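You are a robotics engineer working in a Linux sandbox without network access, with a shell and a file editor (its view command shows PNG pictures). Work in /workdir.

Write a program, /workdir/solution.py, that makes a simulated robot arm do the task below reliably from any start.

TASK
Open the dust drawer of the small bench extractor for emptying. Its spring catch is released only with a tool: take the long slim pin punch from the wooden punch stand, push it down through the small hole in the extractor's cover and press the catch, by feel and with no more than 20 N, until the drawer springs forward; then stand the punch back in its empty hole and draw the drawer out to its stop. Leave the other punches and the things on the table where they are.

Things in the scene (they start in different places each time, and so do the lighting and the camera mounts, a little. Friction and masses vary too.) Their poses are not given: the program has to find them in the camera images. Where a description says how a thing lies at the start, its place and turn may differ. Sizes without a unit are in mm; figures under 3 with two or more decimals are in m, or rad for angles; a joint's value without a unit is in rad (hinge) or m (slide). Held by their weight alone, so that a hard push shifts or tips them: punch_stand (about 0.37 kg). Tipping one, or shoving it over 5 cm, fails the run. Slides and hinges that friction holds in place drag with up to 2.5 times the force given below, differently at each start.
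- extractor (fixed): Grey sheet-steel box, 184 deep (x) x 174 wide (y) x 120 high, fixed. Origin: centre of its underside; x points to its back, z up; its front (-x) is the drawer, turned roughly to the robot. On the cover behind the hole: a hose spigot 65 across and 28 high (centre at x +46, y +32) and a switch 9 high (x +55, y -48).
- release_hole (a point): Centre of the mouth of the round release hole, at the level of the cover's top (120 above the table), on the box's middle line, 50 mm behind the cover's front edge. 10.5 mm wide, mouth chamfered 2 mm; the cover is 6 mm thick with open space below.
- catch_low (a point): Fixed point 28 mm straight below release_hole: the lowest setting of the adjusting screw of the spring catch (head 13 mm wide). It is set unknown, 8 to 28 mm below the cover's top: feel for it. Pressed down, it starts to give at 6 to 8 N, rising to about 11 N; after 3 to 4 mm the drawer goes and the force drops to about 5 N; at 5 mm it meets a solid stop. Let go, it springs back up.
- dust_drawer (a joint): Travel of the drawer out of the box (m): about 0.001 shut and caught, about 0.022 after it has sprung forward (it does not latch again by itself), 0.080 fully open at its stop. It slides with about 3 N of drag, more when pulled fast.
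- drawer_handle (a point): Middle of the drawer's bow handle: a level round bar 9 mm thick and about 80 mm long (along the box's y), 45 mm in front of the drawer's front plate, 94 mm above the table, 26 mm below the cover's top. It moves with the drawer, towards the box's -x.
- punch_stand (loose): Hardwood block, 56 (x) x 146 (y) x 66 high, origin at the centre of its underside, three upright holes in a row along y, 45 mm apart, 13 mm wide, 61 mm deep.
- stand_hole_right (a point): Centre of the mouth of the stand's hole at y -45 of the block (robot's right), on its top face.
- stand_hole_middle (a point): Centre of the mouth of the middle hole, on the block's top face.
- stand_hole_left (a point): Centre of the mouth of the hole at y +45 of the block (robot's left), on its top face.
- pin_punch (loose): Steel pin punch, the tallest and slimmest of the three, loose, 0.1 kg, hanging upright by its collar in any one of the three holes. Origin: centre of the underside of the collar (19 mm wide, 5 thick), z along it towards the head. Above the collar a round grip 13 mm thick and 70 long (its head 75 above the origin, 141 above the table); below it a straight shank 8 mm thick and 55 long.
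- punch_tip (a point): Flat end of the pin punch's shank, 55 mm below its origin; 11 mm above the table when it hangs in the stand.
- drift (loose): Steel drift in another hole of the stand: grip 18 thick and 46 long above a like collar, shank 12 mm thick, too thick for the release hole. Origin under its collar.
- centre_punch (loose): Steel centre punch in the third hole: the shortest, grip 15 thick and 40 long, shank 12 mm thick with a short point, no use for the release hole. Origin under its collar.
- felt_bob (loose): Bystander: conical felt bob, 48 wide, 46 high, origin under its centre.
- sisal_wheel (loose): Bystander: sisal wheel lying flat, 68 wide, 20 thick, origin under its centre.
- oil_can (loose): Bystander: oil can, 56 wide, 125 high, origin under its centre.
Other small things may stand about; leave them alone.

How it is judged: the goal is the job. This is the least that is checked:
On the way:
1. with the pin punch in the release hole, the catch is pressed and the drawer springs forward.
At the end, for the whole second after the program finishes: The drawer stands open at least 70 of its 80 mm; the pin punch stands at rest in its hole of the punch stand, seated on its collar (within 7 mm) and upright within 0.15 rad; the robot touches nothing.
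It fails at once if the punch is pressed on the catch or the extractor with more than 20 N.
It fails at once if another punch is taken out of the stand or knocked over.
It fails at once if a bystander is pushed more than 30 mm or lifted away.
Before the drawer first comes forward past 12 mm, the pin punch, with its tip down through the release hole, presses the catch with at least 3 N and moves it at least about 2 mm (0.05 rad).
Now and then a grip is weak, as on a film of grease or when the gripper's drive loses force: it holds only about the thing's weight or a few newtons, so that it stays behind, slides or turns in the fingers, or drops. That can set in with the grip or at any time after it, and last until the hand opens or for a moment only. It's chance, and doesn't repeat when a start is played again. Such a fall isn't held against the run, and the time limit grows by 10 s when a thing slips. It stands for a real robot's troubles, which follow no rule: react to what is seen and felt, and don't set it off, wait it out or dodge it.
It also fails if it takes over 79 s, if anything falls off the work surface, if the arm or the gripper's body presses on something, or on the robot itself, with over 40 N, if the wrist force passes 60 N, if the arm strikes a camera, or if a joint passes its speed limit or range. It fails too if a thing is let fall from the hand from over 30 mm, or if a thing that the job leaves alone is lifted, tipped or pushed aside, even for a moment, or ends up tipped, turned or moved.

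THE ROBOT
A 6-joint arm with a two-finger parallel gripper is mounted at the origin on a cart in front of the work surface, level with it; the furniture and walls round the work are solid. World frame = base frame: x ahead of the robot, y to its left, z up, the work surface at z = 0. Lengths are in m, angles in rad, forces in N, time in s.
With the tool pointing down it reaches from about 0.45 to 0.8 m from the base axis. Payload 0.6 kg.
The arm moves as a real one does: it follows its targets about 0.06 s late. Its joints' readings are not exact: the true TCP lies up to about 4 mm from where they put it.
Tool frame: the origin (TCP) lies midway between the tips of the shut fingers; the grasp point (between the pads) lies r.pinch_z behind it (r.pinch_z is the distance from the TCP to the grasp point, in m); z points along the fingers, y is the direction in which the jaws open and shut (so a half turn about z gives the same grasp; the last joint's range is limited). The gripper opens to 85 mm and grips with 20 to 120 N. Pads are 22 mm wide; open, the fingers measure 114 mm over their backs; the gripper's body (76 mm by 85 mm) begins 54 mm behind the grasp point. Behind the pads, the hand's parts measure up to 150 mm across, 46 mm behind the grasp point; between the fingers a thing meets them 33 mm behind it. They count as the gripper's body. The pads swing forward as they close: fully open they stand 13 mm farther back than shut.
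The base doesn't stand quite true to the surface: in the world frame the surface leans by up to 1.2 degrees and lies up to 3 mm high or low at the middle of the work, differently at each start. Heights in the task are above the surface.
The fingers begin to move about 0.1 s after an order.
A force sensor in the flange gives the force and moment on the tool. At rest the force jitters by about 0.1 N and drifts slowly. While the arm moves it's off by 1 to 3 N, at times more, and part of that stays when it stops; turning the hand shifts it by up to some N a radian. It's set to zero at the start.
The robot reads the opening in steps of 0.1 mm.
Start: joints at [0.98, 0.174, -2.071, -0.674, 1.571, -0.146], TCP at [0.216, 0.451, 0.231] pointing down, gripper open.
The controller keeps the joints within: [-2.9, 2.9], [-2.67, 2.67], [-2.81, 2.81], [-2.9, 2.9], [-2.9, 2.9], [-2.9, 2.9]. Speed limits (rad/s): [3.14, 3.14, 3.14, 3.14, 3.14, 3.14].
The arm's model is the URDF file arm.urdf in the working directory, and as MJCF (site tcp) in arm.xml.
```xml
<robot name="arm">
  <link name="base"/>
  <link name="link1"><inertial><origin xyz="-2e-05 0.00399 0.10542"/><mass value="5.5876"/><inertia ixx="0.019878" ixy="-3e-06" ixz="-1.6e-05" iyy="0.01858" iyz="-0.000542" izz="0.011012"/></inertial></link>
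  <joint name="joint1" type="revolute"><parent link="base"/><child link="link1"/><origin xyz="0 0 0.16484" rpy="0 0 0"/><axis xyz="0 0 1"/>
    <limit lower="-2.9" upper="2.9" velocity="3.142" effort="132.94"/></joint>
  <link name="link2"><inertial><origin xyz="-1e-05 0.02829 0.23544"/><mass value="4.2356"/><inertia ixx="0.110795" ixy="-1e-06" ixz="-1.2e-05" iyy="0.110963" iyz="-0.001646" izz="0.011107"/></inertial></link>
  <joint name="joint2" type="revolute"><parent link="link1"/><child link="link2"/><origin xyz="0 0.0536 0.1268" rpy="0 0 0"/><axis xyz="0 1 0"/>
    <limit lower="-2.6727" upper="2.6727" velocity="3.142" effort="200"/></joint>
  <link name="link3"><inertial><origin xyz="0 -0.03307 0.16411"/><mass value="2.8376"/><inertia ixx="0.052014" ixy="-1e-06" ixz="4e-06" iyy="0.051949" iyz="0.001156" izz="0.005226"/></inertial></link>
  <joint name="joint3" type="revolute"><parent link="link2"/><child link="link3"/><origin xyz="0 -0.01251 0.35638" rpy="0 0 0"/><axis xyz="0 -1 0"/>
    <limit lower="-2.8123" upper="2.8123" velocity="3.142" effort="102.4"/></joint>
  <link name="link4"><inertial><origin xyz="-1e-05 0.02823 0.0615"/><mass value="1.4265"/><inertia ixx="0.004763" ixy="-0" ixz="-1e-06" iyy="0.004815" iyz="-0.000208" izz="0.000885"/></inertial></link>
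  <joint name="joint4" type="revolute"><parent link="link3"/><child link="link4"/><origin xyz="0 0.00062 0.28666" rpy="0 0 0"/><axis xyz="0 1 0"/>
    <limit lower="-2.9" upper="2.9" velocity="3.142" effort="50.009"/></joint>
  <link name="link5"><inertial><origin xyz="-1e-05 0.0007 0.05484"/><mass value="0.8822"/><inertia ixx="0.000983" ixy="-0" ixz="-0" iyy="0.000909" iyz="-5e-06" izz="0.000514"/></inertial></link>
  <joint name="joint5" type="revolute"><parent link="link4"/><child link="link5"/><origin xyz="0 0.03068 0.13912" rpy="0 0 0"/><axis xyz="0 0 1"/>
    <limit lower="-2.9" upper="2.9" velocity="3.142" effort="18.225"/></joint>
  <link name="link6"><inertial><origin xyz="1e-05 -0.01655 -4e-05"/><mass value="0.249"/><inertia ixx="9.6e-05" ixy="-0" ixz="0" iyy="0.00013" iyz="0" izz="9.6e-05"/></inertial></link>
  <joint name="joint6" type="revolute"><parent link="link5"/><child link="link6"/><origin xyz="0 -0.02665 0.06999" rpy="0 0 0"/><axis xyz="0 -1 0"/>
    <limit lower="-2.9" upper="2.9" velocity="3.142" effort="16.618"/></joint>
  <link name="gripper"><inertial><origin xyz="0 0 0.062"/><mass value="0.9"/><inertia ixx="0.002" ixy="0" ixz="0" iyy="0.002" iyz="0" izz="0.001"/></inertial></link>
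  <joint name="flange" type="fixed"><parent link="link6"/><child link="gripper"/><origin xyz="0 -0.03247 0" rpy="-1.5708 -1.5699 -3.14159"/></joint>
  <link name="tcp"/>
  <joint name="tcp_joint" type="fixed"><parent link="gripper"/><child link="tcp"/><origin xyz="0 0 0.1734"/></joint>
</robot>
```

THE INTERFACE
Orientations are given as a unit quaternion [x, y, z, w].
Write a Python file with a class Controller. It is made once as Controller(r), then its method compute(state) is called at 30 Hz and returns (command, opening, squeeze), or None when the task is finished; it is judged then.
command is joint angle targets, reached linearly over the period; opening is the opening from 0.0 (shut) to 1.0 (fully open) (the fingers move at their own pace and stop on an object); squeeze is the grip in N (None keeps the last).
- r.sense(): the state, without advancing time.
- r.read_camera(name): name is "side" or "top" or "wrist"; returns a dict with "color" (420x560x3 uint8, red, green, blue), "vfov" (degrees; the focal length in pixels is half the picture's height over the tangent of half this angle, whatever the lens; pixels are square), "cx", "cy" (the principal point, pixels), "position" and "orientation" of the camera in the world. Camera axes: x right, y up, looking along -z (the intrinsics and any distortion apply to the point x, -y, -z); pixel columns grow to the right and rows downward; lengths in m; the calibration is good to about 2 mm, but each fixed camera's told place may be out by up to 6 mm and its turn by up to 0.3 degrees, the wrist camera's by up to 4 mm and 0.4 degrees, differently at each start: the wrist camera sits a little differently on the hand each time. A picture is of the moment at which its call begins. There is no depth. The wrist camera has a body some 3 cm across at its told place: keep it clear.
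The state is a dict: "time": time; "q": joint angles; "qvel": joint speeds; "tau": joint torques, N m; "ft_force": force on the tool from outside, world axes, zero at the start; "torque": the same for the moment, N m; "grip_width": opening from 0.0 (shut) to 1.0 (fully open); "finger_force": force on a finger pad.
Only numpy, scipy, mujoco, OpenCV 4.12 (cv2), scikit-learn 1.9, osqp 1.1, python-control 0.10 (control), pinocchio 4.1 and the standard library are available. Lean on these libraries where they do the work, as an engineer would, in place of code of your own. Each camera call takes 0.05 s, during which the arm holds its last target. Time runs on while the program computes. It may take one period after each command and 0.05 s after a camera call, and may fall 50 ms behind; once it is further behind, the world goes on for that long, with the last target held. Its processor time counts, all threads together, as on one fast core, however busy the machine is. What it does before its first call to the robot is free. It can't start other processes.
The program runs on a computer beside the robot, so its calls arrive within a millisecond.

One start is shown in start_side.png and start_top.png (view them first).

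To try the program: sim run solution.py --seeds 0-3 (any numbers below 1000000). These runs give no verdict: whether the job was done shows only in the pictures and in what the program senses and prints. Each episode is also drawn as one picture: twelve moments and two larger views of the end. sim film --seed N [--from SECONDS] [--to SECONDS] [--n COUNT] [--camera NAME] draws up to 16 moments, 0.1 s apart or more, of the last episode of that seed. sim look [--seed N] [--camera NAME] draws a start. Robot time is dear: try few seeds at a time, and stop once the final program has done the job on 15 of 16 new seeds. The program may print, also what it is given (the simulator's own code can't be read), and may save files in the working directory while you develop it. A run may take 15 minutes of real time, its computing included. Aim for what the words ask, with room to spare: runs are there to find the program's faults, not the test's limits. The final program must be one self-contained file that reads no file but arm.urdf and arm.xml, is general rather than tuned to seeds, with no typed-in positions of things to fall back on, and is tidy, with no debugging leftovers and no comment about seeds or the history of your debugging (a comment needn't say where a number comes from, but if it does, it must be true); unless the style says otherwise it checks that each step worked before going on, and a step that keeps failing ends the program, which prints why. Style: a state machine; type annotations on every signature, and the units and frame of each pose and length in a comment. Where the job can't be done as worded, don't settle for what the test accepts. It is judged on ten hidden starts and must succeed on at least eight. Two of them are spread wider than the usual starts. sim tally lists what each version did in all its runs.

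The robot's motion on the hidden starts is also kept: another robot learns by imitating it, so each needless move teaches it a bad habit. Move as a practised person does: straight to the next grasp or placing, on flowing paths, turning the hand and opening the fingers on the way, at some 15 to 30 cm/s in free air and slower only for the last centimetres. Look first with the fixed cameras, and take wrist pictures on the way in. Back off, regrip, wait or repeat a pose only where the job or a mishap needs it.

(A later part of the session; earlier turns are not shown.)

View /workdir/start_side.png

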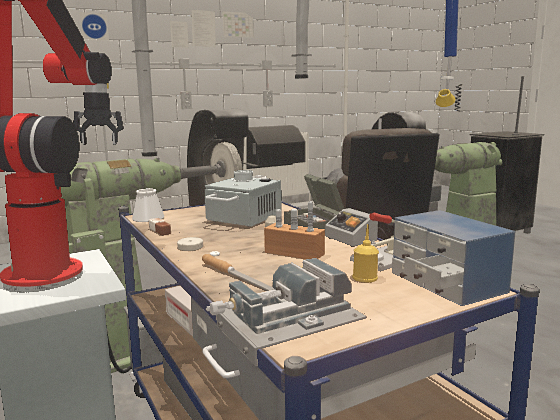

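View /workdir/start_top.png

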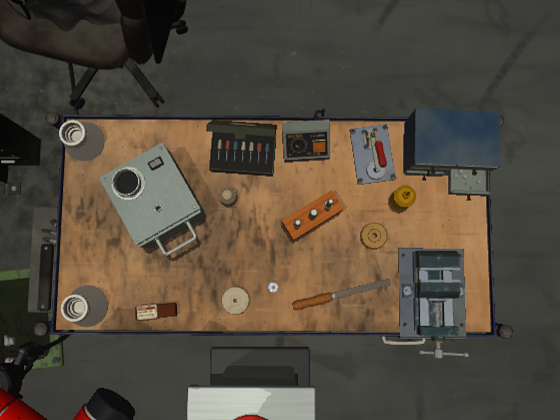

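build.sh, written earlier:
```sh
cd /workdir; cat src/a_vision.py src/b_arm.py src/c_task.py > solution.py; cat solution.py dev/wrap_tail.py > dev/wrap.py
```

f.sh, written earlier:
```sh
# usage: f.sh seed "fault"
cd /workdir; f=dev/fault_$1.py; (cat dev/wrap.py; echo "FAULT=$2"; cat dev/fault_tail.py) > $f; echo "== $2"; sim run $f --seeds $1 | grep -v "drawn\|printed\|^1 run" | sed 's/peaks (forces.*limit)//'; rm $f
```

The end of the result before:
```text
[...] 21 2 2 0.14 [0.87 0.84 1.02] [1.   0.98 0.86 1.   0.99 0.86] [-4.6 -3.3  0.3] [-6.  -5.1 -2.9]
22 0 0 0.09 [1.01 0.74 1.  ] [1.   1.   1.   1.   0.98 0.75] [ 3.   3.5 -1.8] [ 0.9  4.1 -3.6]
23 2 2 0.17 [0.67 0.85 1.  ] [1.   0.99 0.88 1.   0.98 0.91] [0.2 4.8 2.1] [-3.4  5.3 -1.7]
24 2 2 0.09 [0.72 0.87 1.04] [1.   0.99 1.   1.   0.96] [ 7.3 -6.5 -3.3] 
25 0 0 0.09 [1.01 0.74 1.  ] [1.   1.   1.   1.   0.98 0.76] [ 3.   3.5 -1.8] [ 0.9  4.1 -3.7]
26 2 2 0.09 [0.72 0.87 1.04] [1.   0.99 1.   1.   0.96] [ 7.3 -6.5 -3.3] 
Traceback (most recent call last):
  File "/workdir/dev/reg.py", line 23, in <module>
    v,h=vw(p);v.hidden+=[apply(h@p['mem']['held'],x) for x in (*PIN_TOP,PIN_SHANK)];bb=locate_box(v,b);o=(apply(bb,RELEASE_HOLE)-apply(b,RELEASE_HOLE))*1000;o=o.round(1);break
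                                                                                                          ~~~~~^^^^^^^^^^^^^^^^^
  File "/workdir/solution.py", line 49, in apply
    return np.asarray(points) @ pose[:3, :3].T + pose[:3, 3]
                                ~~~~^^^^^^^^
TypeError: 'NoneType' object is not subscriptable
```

```bash
cd /workdir && sh dev/build.sh; wc -l src/*; cat src/a_vision.py
```

```bash
cd /workdir && cat src/b_arm.py; cat dev/reg.py dev/f.sh dev/build.sh
```

```bash
cd /workdir && head -c 29000 src/c_task.py
```

```bash
cd /workdir && tail -c +29001 src/c_task.py
```

```text
  692 src/a_vision.py
  198 src/b_arm.py
  540 src/c_task.py
 1430 total
"""Open the extractor's dust drawer: release its catch with the pin punch, stow the punch, pull.

Units are m, rad, N and s unless a comment says otherwise. A pose is a 4x4 matrix that maps
points of a thing's own frame into the frame named in its comment. "World" is the arm's base
frame as the joint readings give it; "tool" has its origin at the TCP, z along the fingers, y
along the jaws' travel and x towards the wrist camera. The frames of the stand, the extractor
("box") and the pin punch are those of the task's description.
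"""
from __future__ import annotations

import itertools
import math
from collections import Counter, deque
from dataclasses import dataclass
from enum import Enum, auto
from functools import cached_property
from typing import Any, Callable, Generator, Optional, Sequence

import cv2
import mujoco
import numpy as np
from numpy.linalg import inv, norm
from numpy.typing import ArrayLike
from scipy.spatial.transform import Rotation

cv2.setNumThreads(1)

Array = np.ndarray
Edges = tuple[Array, Array]  # points (m, model frame) and their outward unit normals (picture)


# ---------------------------------------------------------------------------------- geometry

def make_pose(position: ArrayLike = (0, 0, 0), turn: ArrayLike = (0, 0, 0)) -> Array:
    """Pose from a position (m) and a rotation vector (rad), both in the parent frame."""
    pose = np.eye(4)
    pose[:3, :3] = cv2.Rodrigues(np.array(turn, float))[0]
    pose[:3, 3] = position
    return pose


def turn_of(pose: Array) -> Array:
    """Rotation vector (rad) of a pose or a rotation matrix."""
    return Rotation.from_matrix(pose[:3, :3]).as_rotvec()


def apply(pose: Array, points: ArrayLike) -> Array:
    """Map points (m) from a pose's own frame into its parent frame."""
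    return np.asarray(points) @ pose[:3, :3].T + pose[:3, 3]


def moved(pose: Array, offset: ArrayLike) -> Array:
    """The pose shifted by an offset (m, parent frame)."""
    return make_pose(offset) @ pose


def unit(vector: Array) -> Array:
    return vector / max(norm(vector), 1e-12)


def across(vector: Array, axis: Array) -> Array:
    """The part of a vector that is square to a unit axis."""
    return vector - (vector @ axis) * axis


def frame(origin: Array, z_axis: Array, x_hint: Array) -> Array:
    """Pose at an origin (m) with the given z axis and its x axis nearest to the hint."""
    x_axis = unit(across(x_hint, z_axis))
    return np.vstack([np.c_[x_axis, np.cross(z_axis, x_axis), z_axis, origin], [0, 0, 0, 1]])


def spread(reach: float, step: float) -> Array:
    """Values from -reach to reach."""
    return step * np.arange(-round(reach / step), round(reach / step) + 1)


def block(x: Sequence[float], y: Sequence[float], z: Sequence[float]) -> Array:
    """Corners of a block from its limits (m)."""
    return np.array(list(itertools.product(x, y, z)))


def turned(*rings: tuple[float, float]) -> Array:
    """Corners of a convex solid of revolution about z, from (radius, height) pairs (m)."""
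    angle = np.linspace(0, 2 * np.pi, 24, endpoint=False)
    return np.vstack([np.c_[r * np.cos(angle), r * np.sin(angle), np.full(24, z)]
                      for r, z in rings])


def punch_top(radius: float, length: float) -> list[Array]:
    """Collar and grip of a punch (m, punch frame) from the grip's radius and length."""
    return [turned((0.0095, 0), (0.0095, 0.005)),
            turned((radius, 0.005), (radius, length + 0.003), (radius - 0.0015, length + 0.005))]


# ------------------------------------------------------------------------------------ shapes

UP = np.array([0.0, 0.0, 1.0])

# Pin punch (m, punch frame).
SHANK = 0.055
HEAD = 0.075
GRIP_THICKNESS = 0.013
TIP = np.array([0, 0, -SHANK])
PIN_TOP = punch_top(GRIP_THICKNESS / 2, 0.070)
PIN_SHANK = turned((0.004, -SHANK), (0.004, 0))
PUNCH_TOPS = (PIN_TOP, punch_top(0.009, 0.046), punch_top(0.0075, 0.040))  # pin, drift, centre
LYING_HEIGHT = 0.008  # of the middle of the grip, when it lies on its collar and head
LYING_SLOPE = 0.044  # rad, likewise
GROOVE_PITCH = 0.004
GROOVES = 0.015 + GROOVE_PITCH * np.arange(11)  # heights of the grip's dark rings, from pictures
# Points of its outline: height, radius, and angle (rad) round it from the side facing the camera.
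PIN_OUTLINE = np.array(
    [(z, 0.0065, a) for z in (0.015, 0.03, 0.045, 0.06, 0.07) for a in (-np.pi / 2, np.pi / 2)]
    + [(0.001, 0.0095, a) for a in (-1.4, -1.0, -0.7, 0.7, 1.0, 1.4)]
    + [(HEAD - 0.003, 0.0065, np.pi + a) for a in (-1.0, -0.5, 0, 0.5, 1.0)])

# Stand (m, stand frame).
STAND_HEIGHT = 0.066
STAND = block((-0.028, 0.028), (-0.073, 0.073), (0, STAND_HEIGHT))
STAND_HOLES = np.array([[0, y, STAND_HEIGHT] for y in (-0.045, 0, 0.045)])
ANY_PUNCH = [turned((0.0095, 0), (0.008, HEAD)) + hole for hole in STAND_HOLES]

# Extractor (m, box frame). The rim, screws, flange and front plate were measured in pictures.
COVER_HEIGHT = 0.120
BOX = block((-0.092, 0.092), (-0.087, 0.087), (0, COVER_HEIGHT))
RELEASE_HOLE = np.array([-0.042, 0, COVER_HEIGHT])
RIM_RADII = (0.0075, 0.0096)
SCREWS = [turned((0.0042, COVER_HEIGHT + 0.001)) + (x, y, 0)
          for x in (-0.082, 0.082) for y in (-0.077, 0.077)]
FLANGE = turned((0.040, COVER_HEIGHT + 0.001)) + (0.046, 0.032, 0)
SPIGOT = turned((0.033, COVER_HEIGHT), (0.034, 0.148)) + (0.046, 0.032, 0)
DRAWER_SWEEP = block((-0.230, -0.091), (-0.085, 0.085), (0, 0.116))
HANDLE = np.array([-0.144, 0, 0.094])  # middle of the bar at zero drawer travel
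BOW = block((-0.149, -0.099), (-0.047, 0.047), (0.089, 0.099))
FRONT_PLATE = block((-0.099, -0.060), (-0.085, 0.085), (0, 0.116))  # with what follows it out
BAR_THICKNESS = 0.009
DRAWER_STOP = 0.080

# Hand (m, tool frame). PAD_EDGES are the edges of the open +y pad's black rubber, measured in
# wrist pictures: start, end, direction from the rubber outwards, number of sample points.
FULL_OPENING = 0.085
PAD_CENTRE = np.array([0, 0, -0.0187])
PALM = PAD_CENTRE[2] - 0.033
PAD_EDGES = (((0.006, 0.0425, -0.013), (-0.007, 0.0425, -0.013), (0, -1, 0), 14),
             ((-0.011, 0.0425, -0.019), (-0.011, 0.0425, -0.044), (0, -1, 0), 16),
             ((0.011, 0.04395, -0.020), (0.011, 0.04395, -0.047), (0, 1, 0), 18),
             ((0.011, 0.0422, -0.017), (0.011, 0.0432, -0.017), (1, 0, 0), 4))
# Mean error (rad, tool frame) of the wrist camera's told turn, from views at different heights.
MOUNT_TURN = np.array([0.0015, 0.0066, 0.0])
# Points on the outside of the fingers (a little open), the knuckles, the body and the camera.
HAND_POINTS = np.vstack([
    block((-0.012, 0, 0.012), (-0.028, -0.018, 0.018, 0.028), (0, -0.03)),
    block((-0.016, 0.016), (-0.045, 0.045), (-0.04,)),
    block((-0.02, 0, 0.02), (-0.065, 0.065), (-0.065, -0.1)),
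    block((-0.038, 0, 0.038), (-0.043, 0, 0.043), (-0.073, -0.1)),
    block((0.06, 0.105), (-0.02, 0.02), (-0.122,))])


def hand_solids(gap: float) -> list[Array]:
    """Convex solids (m, tool frame) that enclose the fingers and palm at a gap (m)."""
    inner, tip = gap / 2 - 0.001, 0.002 - 0.013 * (gap / FULL_OPENING) ** 2
    profile = ((inner, tip), (inner + 0.015, tip), (0.075, -0.055), (0.075, -0.075), (inner, -0.075))
    fingers = [np.array([(x, side * y, z) for x in (-0.013, 0.013) for y, z in profile])
               for side in (1, -1)]
    return [*fingers, block((-0.018, 0.018), (-0.04, 0.04), (-0.11, -0.074))]


# -------------------------------------------------------------------- fitting shapes to edges

@dataclass
class View:
    """A picture, with the shadow-tolerant channels in which edges are sought."""

    color: Array
    pose: Array  # camera (x right, y down, z ahead) in the world
    focal: float  # pixels
    centre: Array  # pixels
    hidden: Sequence[Array] = ()  # convex solids (m, world) that hide what lies behind them

    @staticmethod
    def of(picture: dict[str, Any]) -> View:
        pose = make_pose(picture["position"])
        pose[:3, :3] = Rotation.from_quat(picture["orientation"]).as_matrix() * (1, -1, -1)
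        focal = len(picture["color"]) / 2 / math.tan(math.radians(picture["vfov"]) / 2)
        return View(picture["color"], pose, focal, np.array([picture["cx"], picture["cy"]]))

    def project(self, points: Array) -> Array:
        """Pixels (column, row) of points (m, world)."""
        local = (points - self.pose[:3, 3]) @ self.pose[:3, :3]
        return local[..., :2] / np.maximum(local[..., 2:], 0.01) * self.focal + self.centre

    @cached_property
    def logs(self) -> Sequence[Array]:
        return cv2.split(cv2.LUT(self.color, np.log(np.arange(256, dtype=np.float32) + 10)))

    @cached_property
    def red(self) -> Array:
        """High on the stand's hardwood, middling on the bench, low on metal."""
        return self.logs[0] - self.logs[1]

    @cached_property
    def grey(self) -> Array:
        """High on metal, low on wood."""
        return self.logs[2] - self.logs[0]

    @property
    def light(self) -> Array:
        return self.logs[1]

    @cached_property
    def dark(self) -> Array:
        return -np.sqrt(self.color[..., 1].astype(np.float32) / 255)


@dataclass
class Cue:
    """Edges of a model across which a channel falls, outwards, by about `contrast` or more."""

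    channel: Array
    contrast: float
    edges: Callable[[Array], Edges]  # from the model's pose (world)
    signed: bool = True  # False: the channel may rise or fall


def sample(channel: Array, pixels: Array) -> Array:
    """Interpolate a channel at a two-dimensional array of pixels."""
    if not pixels.size:
        return np.zeros(pixels.shape[:-1], np.float32)
    return cv2.remap(channel, pixels.astype(np.float32), None, cv2.INTER_LINEAR,
                     borderMode=cv2.BORDER_REPLICATE)


def outline(view: View, pose: Array, solids: Sequence[Array], covers: Sequence[Array] = (),
            spacing: float = 3.0) -> Edges:
    """Silhouette of convex solids (m, model frame at `pose` in the world), a point every
    `spacing` pixels, leaving out what the covers (same frame) or the hand overlap."""
    shapes = [*(apply(pose, solid) for solid in (*solids, *covers)), *view.hidden]
    corners = [view.project(shape).astype(np.float32) for shape in shapes]
    hulls = [cv2.convexHull(pixels, returnPoints=False)[:, 0] for pixels in corners]
    own, covered = np.zeros((2, *view.color.shape[:2]), np.uint8)
    for index, (pixels, hull) in enumerate(zip(corners, hulls)):
        cv2.fillConvexPoly(own if index < len(solids) else covered,
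                           np.round(pixels[hull] * 16).astype(np.int32), 1, shift=4)
    all_points, all_normals = [], []
    for solid, pixels, hull in zip(solids, corners, hulls):
        loop = np.append(hull, hull[0])
        sides = np.diff(pixels[loop], axis=0)
        lengths = norm(sides, axis=1) + 1e-6
        starts = np.r_[0, np.cumsum(lengths)]
        along = np.arange(spacing / 2, starts[-1], spacing)
        side = np.searchsorted(starts, along) - 1
        share = ((along - starts[side]) / lengths[side])[:, None]
        all_points.append(solid[loop[side]] * (1 - share) + solid[loop[side + 1]] * share)
        all_normals.append(sides[side, ::-1] * (1, -1) / lengths[side, None])
    points, normals = np.vstack(all_points), np.vstack(all_normals)
    pixels = view.project(apply(pose, points))[None]
    blocked = (sample(own | covered, pixels + 2.5 * normals)
               + sample(covered, pixels - 2 * normals))[0]
    inside = ((pixels[0] > 4) & (pixels[0] < np.array(own.shape[::-1]) - 5)).all(axis=1)
    keep = inside & (blocked == 0)
    return points[keep], normals[keep]


def edge_steps(channel: Array, pixels: Array, normals: Array, reach: float) -> tuple[Array, Array]:
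    """Offsets (pixels) along the normals, and the channel's fall at each offset of each point."""
    offsets = np.arange(-reach - 1.5, reach + 1.6, 0.5)
    tangents = (normals[:, ::-1] * (-1, 1))[:, None]
    lines = pixels[:, None] + offsets[None, :, None] * normals[:, None]
    profile = sum(sample(channel, lines + k * tangents) for k in (-1, 0, 1)) / 3
    return offsets[2:-2], profile[:, :-4] - profile[:, 4:]


def edge_score(view: View, cue: Cue, pose: Array, reach: float = 1.0) -> float:
    """How well (0 to 1) the picture shows the cue's edges with the model at a pose (world)."""
    points, normals = cue.edges(pose)
    if len(points) < 8:
        return 0.0
    steps = edge_steps(cue.channel, view.project(apply(pose, points)), normals, reach)[1]
    best = (steps if cue.signed else abs(steps)).max(axis=1)
    return float(np.clip(best / cue.contrast, 0, 1).mean())


def best_shift(view: View, cues: Sequence[Cue], pose: Array, reach: int, stride: int) -> Array:
    """The shift (pixels) of the whole model that best lays its edges on the picture's."""
    grid = np.arange(-reach, reach + 1, stride)
    shifts = np.stack(np.meshgrid(grid, grid), axis=-1).reshape(-1, 1, 2)
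    score = np.zeros(len(shifts))
    for cue in cues:
        points, normals = cue.edges(pose)
        if len(points):
            thin = slice(None, None, 1 + len(points) // 100)
            pixels, step = view.project(apply(pose, points[thin])) + shifts, normals[thin] * stride
            fall = sample(cue.channel, pixels - step) - sample(cue.channel, pixels + step)
            score += np.clip((fall if cue.signed else abs(fall)) / cue.contrast, -1, 1).mean(axis=1)
    return shifts[score.argmax(), 0]


def match_edges(view: View, cue: Cue, pose: Array, shift: Array,
                reach: float) -> tuple[Array, Array, Array, Array]:
    """Model points (m, model frame), normals, the nearest edges (pixels) and their weights."""
    points, normals = cue.edges(pose)
    pixels = view.project(apply(pose, points)) + shift
    offsets, steps = edge_steps(cue.channel, pixels, normals, reach)
    steps = steps if cue.signed else abs(steps)
    peak = 1 + (steps * (1 - 0.3 * (offsets / reach) ** 2))[:, 1:-1].argmax(axis=1)
    before, at, after = (steps[np.arange(len(peak)), peak + k] for k in (-1, 0, 1))
    fine = np.clip(0.25 * (before - after) / np.minimum(before - 2 * at + after, -1e-6), -0.5, 0.5)
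    found = pixels + (offsets[peak] + fine)[:, None] * normals
    return points, normals, found, np.clip(2 * at / cue.contrast - 1, 0, 1)


def fit_pose(view: View, cues: Sequence[Cue], prior: Array, sigma: ArrayLike,
             shift: ArrayLike = (0, 0), reaches: Sequence[float] = (5, 3, 2)) -> tuple[Array, float]:
    """Fit a model's pose (world) to the picture by robust Gauss-Newton steps.

    `sigma` is the prior's spread along (m) and about (rad) the model's axes, `shift` a first
    guess (pixels) at where the model lies from the prior, `reaches` the search range (pixels)
    of each round. Also returns the share of the model's edges that were found.
    """
    pose, stiffness, support = prior, 1 / np.square(sigma), 0.0
    for reach in reaches:
        matches = [match_edges(view, cue, pose, np.asarray(shift), reach) for cue in cues]
< truncated lines 327-444 >
...ole(side: View, stand: Array) -> int:
    """The hole above which the side camera shows the head of the tall pin punch best."""
    cues = [stand_cue(side, spacing=2)]
    stand, _ = fit_pose(side, cues, stand, (0.005, 0.005, 0.005, FIXED, FIXED, 0.02),
                        best_shift(side, cues, stand, 8, 2), (3, 2, 2))
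    scores = []
    for hole in STAND_HOLES:
        points, normals = outline(side, stand, [PIN_TOP[1] + hole], spacing=1)
        high = points[:, 2] > STAND_HEIGHT + 0.055
        pixels, normals = side.project(apply(stand, points[high])), normals[high]
        strength = np.sqrt(np.hypot(*(edge_steps(channel, pixels, normals, 0.5)[1][:, 1]
                                      for channel in (side.light, side.grey))))
        facing = np.sign(normals[:, 0]) * (abs(normals[:, 0]) > 0.7)  # left, top, right
        scores.append(math.prod(strength[facing == k].sum() / max(1, (facing == k).sum())
                                for k in (-1, 0, 1)))
    return int(np.argmax(scores))


def calibrate_mount(wrist: View, hand: Array) -> Optional[Array]:
    """Pose (tool frame) of the wrist camera, from where it sees the fully open pads."""
    told = inv(hand) @ wrist.pose
    told[:3, :3] = make_pose(turn=MOUNT_TURN)[:3, :3] @ told[:3, :3]
    view = View(wrist.color, told, wrist.focal, wrist.centre)
    points, normals = [], []
    for mirror, (start, end, out, count) in itertools.product(((1, 1, 1), (1, -1, 1)), PAD_EDGES):
        line = np.linspace(start, end, count) * mirror
        first, last, beyond = view.project(
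            np.array([line[0], line[-1], line[0] + 0.001 * np.multiply(out, mirror)]))
        points.append(line - told[:3, 3])
        normals.append(np.tile(unit(across(beyond - first, unit(last - first))), (count, 1)))
    cues = [Cue(view.dark, 0.06, lambda _: (np.vstack(points), np.vstack(normals)))]
    prior = make_pose(told[:3, 3])  # the pads' pose is fitted about the camera's centre
    pads, support = fit_pose(view, cues, prior, (0.004,) * 3 + (0.003,) * 3,
                             best_shift(view, cues, prior, 22, 2), (5, 3, 2, 2))
    return prior @ inv(pads) @ told if support > 0.6 else None


def punches_in(order: Sequence[int], kinds: Sequence[int] = (0, 1, 2)) -> list[Array]:
    """Solids (m, stand frame) of some kinds of punch; `order` gives the kind in each hole."""
    return [solid + hole for hole, kind in zip(STAND_HOLES, order) if kind in kinds
            for solid in PUNCH_TOPS[kind]]


def locate_stand(view: View, prior: Array) -> Optional[tuple[Array, int]]:
    """Pose (world) of the full stand in a wrist picture, and the pin punch's hole."""
    def punches(order: Sequence[int], kinds: Sequence[int]) -> Cue:
        solids, covers = punches_in(order, kinds), punches_in(order, {0, 1, 2} - set(kinds))
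        return Cue(view.grey, 0.4, lambda pose: outline(view, pose, solids, covers))

    wood, sigma = stand_cue(view), (0.01, 0.01, 0.005, 0.008, 0.008, 0.1)
    stand, support = fit_pose(view, [wood], prior, sigma, best_shift(view, [wood], prior, 26, 2), (8, 4, 2))
    if support < 0.6:
        return None
    order = max(itertools.permutations(range(3)),
                key=lambda order: edge_score(view, punches(order, (0, 1, 2)), stand, 1.5))
    return fit_pose(view, [wood, punches(order, (1, 2))], stand, sigma, reaches=(2, 1.5))[0], order.index(0)


def follow_stand(view: View, known: Array) -> Optional[Array]:
    """Pose (world) of the stand, which can only have slid on the bench since it was `known`."""
    wood = stand_cue(view)
    stand, support = fit_pose(view, [wood], known, (0.003, 0.003, FIXED, FIXED, FIXED, 0.03),
                              best_shift(view, [wood], known, 12, 2), (4, 2))
    return stand if support > 0.5 else None


def locate_box(view: View, prior: Array) -> Optional[Array]:
    """Pose (world) of the extractor in a wrist picture taken above its release hole."""
    inner, outer = (turned((radius, 0)) + RELEASE_HOLE for radius in RIM_RADII)

    def rim(pose: Array) -> Edges:
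        inner_points, inner_normals = outline(view, pose, [inner], spacing=1.5)
        outer_points, outer_normals = outline(view, pose, [outer], spacing=1.5)
        return np.vstack([inner_points, outer_points]), np.vstack([-inner_normals, outer_normals])

    rim_cue = Cue(view.light, 0.08, rim)
    fittings = Cue(view.light, 0.08, lambda pose: outline(view, pose, [FLANGE, *SCREWS], [SPIGOT]))
    box, support = fit_pose(view, [rim_cue, fittings, box_cue(view)], prior,
                            (0.01, 0.01, 0.005, 0.008, 0.008, 0.03),
                            best_shift(view, [rim_cue], prior, 26, 1), (6, 4, 2, 1.5))
    return box if support > 0.4 and edge_score(view, rim_cue, box) > 0.6 else None


def variations(pose: Array, pivot: float, x: ArrayLike = 0, y: ArrayLike = 0, z: ArrayLike = 0,
               roll: ArrayLike = 0, pitch: ArrayLike = 0) -> Array:
    """A punch's pose, shifted along its own axes (m) and tilted about its x and y (rad) at the
    height `pivot` (m, punch frame), in every combination of the values given."""
    grid = np.stack(np.meshgrid(x, y, z, roll, pitch, 0.0), axis=-1).reshape(-1, 6)
    turns = Rotation.from_rotvec(grid[:, 3:])
    changes = np.tile(np.eye(4), (len(grid), 1, 1))
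    changes[:, :3, :3] = turns.as_matrix()
    changes[:, :3, 3] = pivot * UP + turns.apply(grid[:, :3] - pivot * UP)
    return pose @ changes


def facing_axes(view: View, poses: Array) -> tuple[Array, Array, Array, Array]:
    """For punch poses (world): origins (m), and unit vectors along the punch, square to it
    towards the camera, and square to both."""
    origin, axis = poses[:, None, :3, 3], poses[:, None, :3, 2]
    sideways = np.cross(view.pose[:3, 3] - origin, axis)
    sideways /= norm(sideways, axis=-1, keepdims=True) + 1e-9
    return origin, axis, np.cross(axis, sideways), sideways


def groove_scores(view: View, poses: Array) -> Array:
    """How well (up to 1) the picture shows the pin punch's grooves at each pose (world)."""
    origin, axis, facing, _ = facing_axes(view, poses)
    heights = GROOVES[0] + GROOVE_PITCH / 2 * np.arange(-3, 2 * len(GROOVES) + 2)
    line = origin + GRIP_THICKNESS / 2 * facing + heights[:, None] * axis
    light = sample(view.light, view.project(line))
    dips = np.tanh(((light[:, :-2:2] + light[:, 2::2]) / 2 - light[:, 1::2]) / 0.5)
    return (dips[:, 1:-1].sum(axis=1) - abs(dips[:, 0]) - abs(dips[:, -1])) / len(GROOVES)


def border_scores(view: View, pixels: Array, normals: Array) -> Array:
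    """How clearly (0 to 1) each row of pixels lies on the border of something made of steel."""
    light, grey = (sample(channel, pixels - 1.5 * normals) - sample(channel, pixels + 1.5 * normals)
                   for channel in (view.light, view.grey))
    return np.clip(np.maximum(abs(light) / 0.3, grey / 0.4), 0, 1).mean(axis=1)


def outline_scores(view: View, poses: Array) -> Array:
    """How well (0 to 1) the picture shows the upright pin punch's top at each pose (world)."""
    origin, axis, facing, sideways = facing_axes(view, poses)
    heights, radii, angles = PIN_OUTLINE.T[:, :, None]
    centres = origin + heights * axis
    outwards = np.sin(angles) * sideways + np.cos(angles) * facing
    normals = view.project(centres + radii * (outwards - np.cos(angles) * axis)) - view.project(centres)
    normals /= norm(normals, axis=-1, keepdims=True) + 1e-9
    return border_scores(view, view.project(centres + radii * outwards), normals)


def search_held(view: View, hand: Array, guess: Array, shifts: ArrayLike = (0,)) -> Optional[Array]:
    """Pose (tool frame) of the pin punch, however far it has slid or turned between the pads from
    a guess (tool frame), trying sideways shifts (m); `hand` is the tool's pose (world)."""
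    pivot, likely = min(apply(inv(guess), PAD_CENTRE)[2], HEAD), []
    for shift in shifts:
        options = variations(guess, pivot, shift, z=spread(0.045, 0.0007), pitch=spread(0.6, 0.008))
        head = options[:, 2] @ (0, 0, HEAD, 1)
        options = options[(head > 0.002 - HEAD) & (head < 0)]
        likely += list(options[np.argsort(groove_scores(view, hand @ options))[-8:]])
    options = np.vstack([variations(pose, pivot, z=spread(0.001, 0.0002), pitch=spread(0.012, 0.002))
                         for pose in likely])
    grooves = groove_scores(view, hand @ options)
    best = np.argmax(grooves + 0.5 * outline_scores(view, hand @ options))
    return options[best] if grooves[best] > 0.3 else None


def locate_held(view: View, hand: Array, held: Array) -> Optional[Array]:
    """Pose (tool frame) of the pin punch: `held` itself unless it has slipped since."""
    pivot = min(apply(inv(held), PAD_CENTRE)[2], HEAD)
    near = groove_scores(view, hand @ variations(held, pivot, z=spread(0.0005, 0.00025)))
    rivals = groove_scores(view, hand @ variations(held, pivot, z=spread(0.009, 0.0005),
                                                   pitch=spread(0.04, 0.005)))
    return held if near.max() > max(0.4, 0.92 * rivals.max()) else search_held(view, hand, held)


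def locate_gripped(view: View, hand: Array, punch: Array) -> Optional[Array]:
    """Pose (tool frame) of the pin punch just gripped where it rested, at `punch` (world)."""
    seen = inv(hand) @ punch
    between_pads = frame(seen[:3, 3] * (1, 0, 1), unit(seen[:3, 2] * (1, 0, 1)), np.eye(3)[0])
    options = variations(between_pads, GROOVES.mean(), spread(0.003, 0.0001), pitch=spread(0.03, 0.002))
    tilts = norm(options[:, :3, 2] - between_pads[:3, 2], axis=1)
    return locate_held(view, hand, options[np.argmax(groove_scores(view, hand @ options) - tilts)])


def locate_seated(view: View, seat: Array) -> Optional[Array]:
    """Pose (world) of the pin punch hanging by its collar in the hole whose mouth is at `seat`
    (world), if it does."""
    options = variations(seat, 0, x=spread(0.0025, 0.00025), y=spread(0.0025, 0.00025))
    scores = outline_scores(view, options) + 0.3 * groove_scores(view, options)
    weights = np.maximum(scores - scores.max() + 0.05, 0)
    centre = weights @ options[:, :3, 3] / weights.sum()
    return moved(seat, centre - seat[:3, 3]) if scores.max() > 0.7 else None


def locate_leaning(view: View, mouth: Array, catch_depth: Optional[float]) -> Optional[Array]:
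    """Pose (world) of the pin punch standing, however it leans, in the release hole whose mouth
    is at `mouth` (world), if it does. It is likeliest to rest at the catch's depth (m)."""
    shifts, tilts = spread(0.0012, 0.0006), spread(0.012, 0.004)
    best_score, best = 0.95, None
    for depth in (*np.arange(0.006, 0.034, 0.002), SHANK):
        leans = spread(min(0.54, 0.008 / depth), 0.012)
        options = variations(mouth @ make_pose((SHANK - depth) * UP), depth - SHANK, roll=leans, pitch=leans)
        options = np.vstack([variations(pose, depth - SHANK, shifts, shifts[::2], 0, tilts, tilts)
                             for pose in options[np.argsort(outline_scores(view, options))[-2:]]])
        scores = outline_scores(view, options) + groove_scores(view, options)
        if catch_depth is not None:
            scores -= min(25 * abs(depth - catch_depth), 0.2)
        if scores.max() > best_score:
            best_score, best = scores.max(), options[scores.argmax()]
    return best


def locate_lying(view: View, spot: Array, reach: float) -> Optional[Array]:
    """Pose (world; x up) of the pin punch lying on a level surface within `reach` (m) of a spot
    on it (m, world), if it does."""
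    plan = Plan(spot + (LYING_HEIGHT + GRIP_THICKNESS / 2) * UP, (reach, reach), 0.001)
    light = plan.draw(view, view.light)
    ripple = np.tanh((light - cv2.GaussianBlur(light, (0, 0), 1.5)) / 0.1)
    grooves = plan.search([ripple], groove_kernels, 0.024)
    middle, best_score, best = grooves[:3, 3] - GRIP_THICKNESS / 2 * UP, 1.0, None
    for way in (grooves[:3, 0], -grooves[:3, 0]):
        axis = unit(way - LYING_SLOPE * UP)
        options = variations(frame(middle - GROOVES.mean() * axis, axis, UP), GROOVES.mean(), 0,
                             spread(0.003, 0.0005), spread(0.009, 0.0005), spread(0.1, 0.02))
        points, normals = outline(view, options[len(options) // 2], [*PIN_TOP, PIN_SHANK])
        if len(points) < 20:
            continue
        pixels = view.project(points @ options[:, :3, :3].transpose(0, 2, 1) + options[:, None, :3, 3])
        scores = groove_scores(view, options) + border_scores(view, pixels, normals)
        if scores.max() > best_score:
            best_score, best = scores.max(), options[scores.argmax()]
    return best


def obstacle_heights(top: View, box: Array, travel: float) -> Array:
    """Rough heights (m over the bench) on the BENCH_PLAN: what is not bare wood in the top
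    picture is low if beige and tall otherwise. The drawer is drawn at its travel (m)."""
    redder, greyer = off_bench(top, top.red, 0), off_bench(top, top.grey, 0)
    tall = COVER_HEIGHT - 0.003
    heights = np.select([(redder < -0.21) | (greyer < -0.45), redder < -0.08], [tall, 0.05])
    local = apply(inv(box), BENCH_PLAN.points)[..., :2]
    for solid, height in ((FRONT_PLATE - (travel, 0, 0), tall), (BOW - (travel, 0, 0), tall),
                          (BOX, tall), (SPIGOT, SPIGOT[:, 2].max())):
        inside = (local > solid[:, :2].min(axis=0)) & (local < solid[:, :2].max(axis=0))
        heights[inside.all(axis=-1)] = height
    return cv2.dilate(heights, np.ones((3, 3)))


def is_clear(heights: Array, points: Array) -> bool:
    """Whether points (m; world, but z over the bench) keep above the obstacles' heights (m)."""
    cells = np.round((points[..., :2] - BENCH_PLAN.points[0, 0, :2]) / BENCH_PLAN.cell).astype(int)
    rows, columns = np.clip(cells, 0, np.array(heights.shape) - 1).reshape(-1, 2).T
    return bool((points[..., 2].ravel() > heights[rows, columns] - 0.001).all())


def drawer_travel(view: View, box: Array) -> Optional[float]:
    """The drawer's travel (m), from where a picture shows the bar of its handle."""
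    travels = np.arange(-0.004, DRAWER_STOP + 0.006, 0.001)
    scores = []
    for travel in travels:
        ends = apply(box, HANDLE + np.linspace((-travel, -0.032, 0), (-travel, 0.032, 0), 16))
        pixels = view.project(ends)
        half = BAR_THICKNESS / 2 * view.focal / ((ends - view.pose[:3, 3]) @ view.pose[:3, 2])[:, None]
        normal = unit(pixels[-1] - pixels[0])[::-1] * (1, -1)
        left, in_left, in_right, right = sample(view.grey, np.array(
            [pixels + normal * offset for offset in (-half - 1, 1 - half, half - 1, half + 1)]))
        scores.append(np.clip(np.minimum(in_left - left, in_right - right), 0, 0.6).mean())
    weights = np.maximum(np.array(scores) - 0.7 * max(scores), 0)
    weights[abs(travels - travels[np.argmax(scores)]) > 0.004] = 0
    return float(weights @ travels / weights.sum()) if max(scores) > 0.1 else None
```

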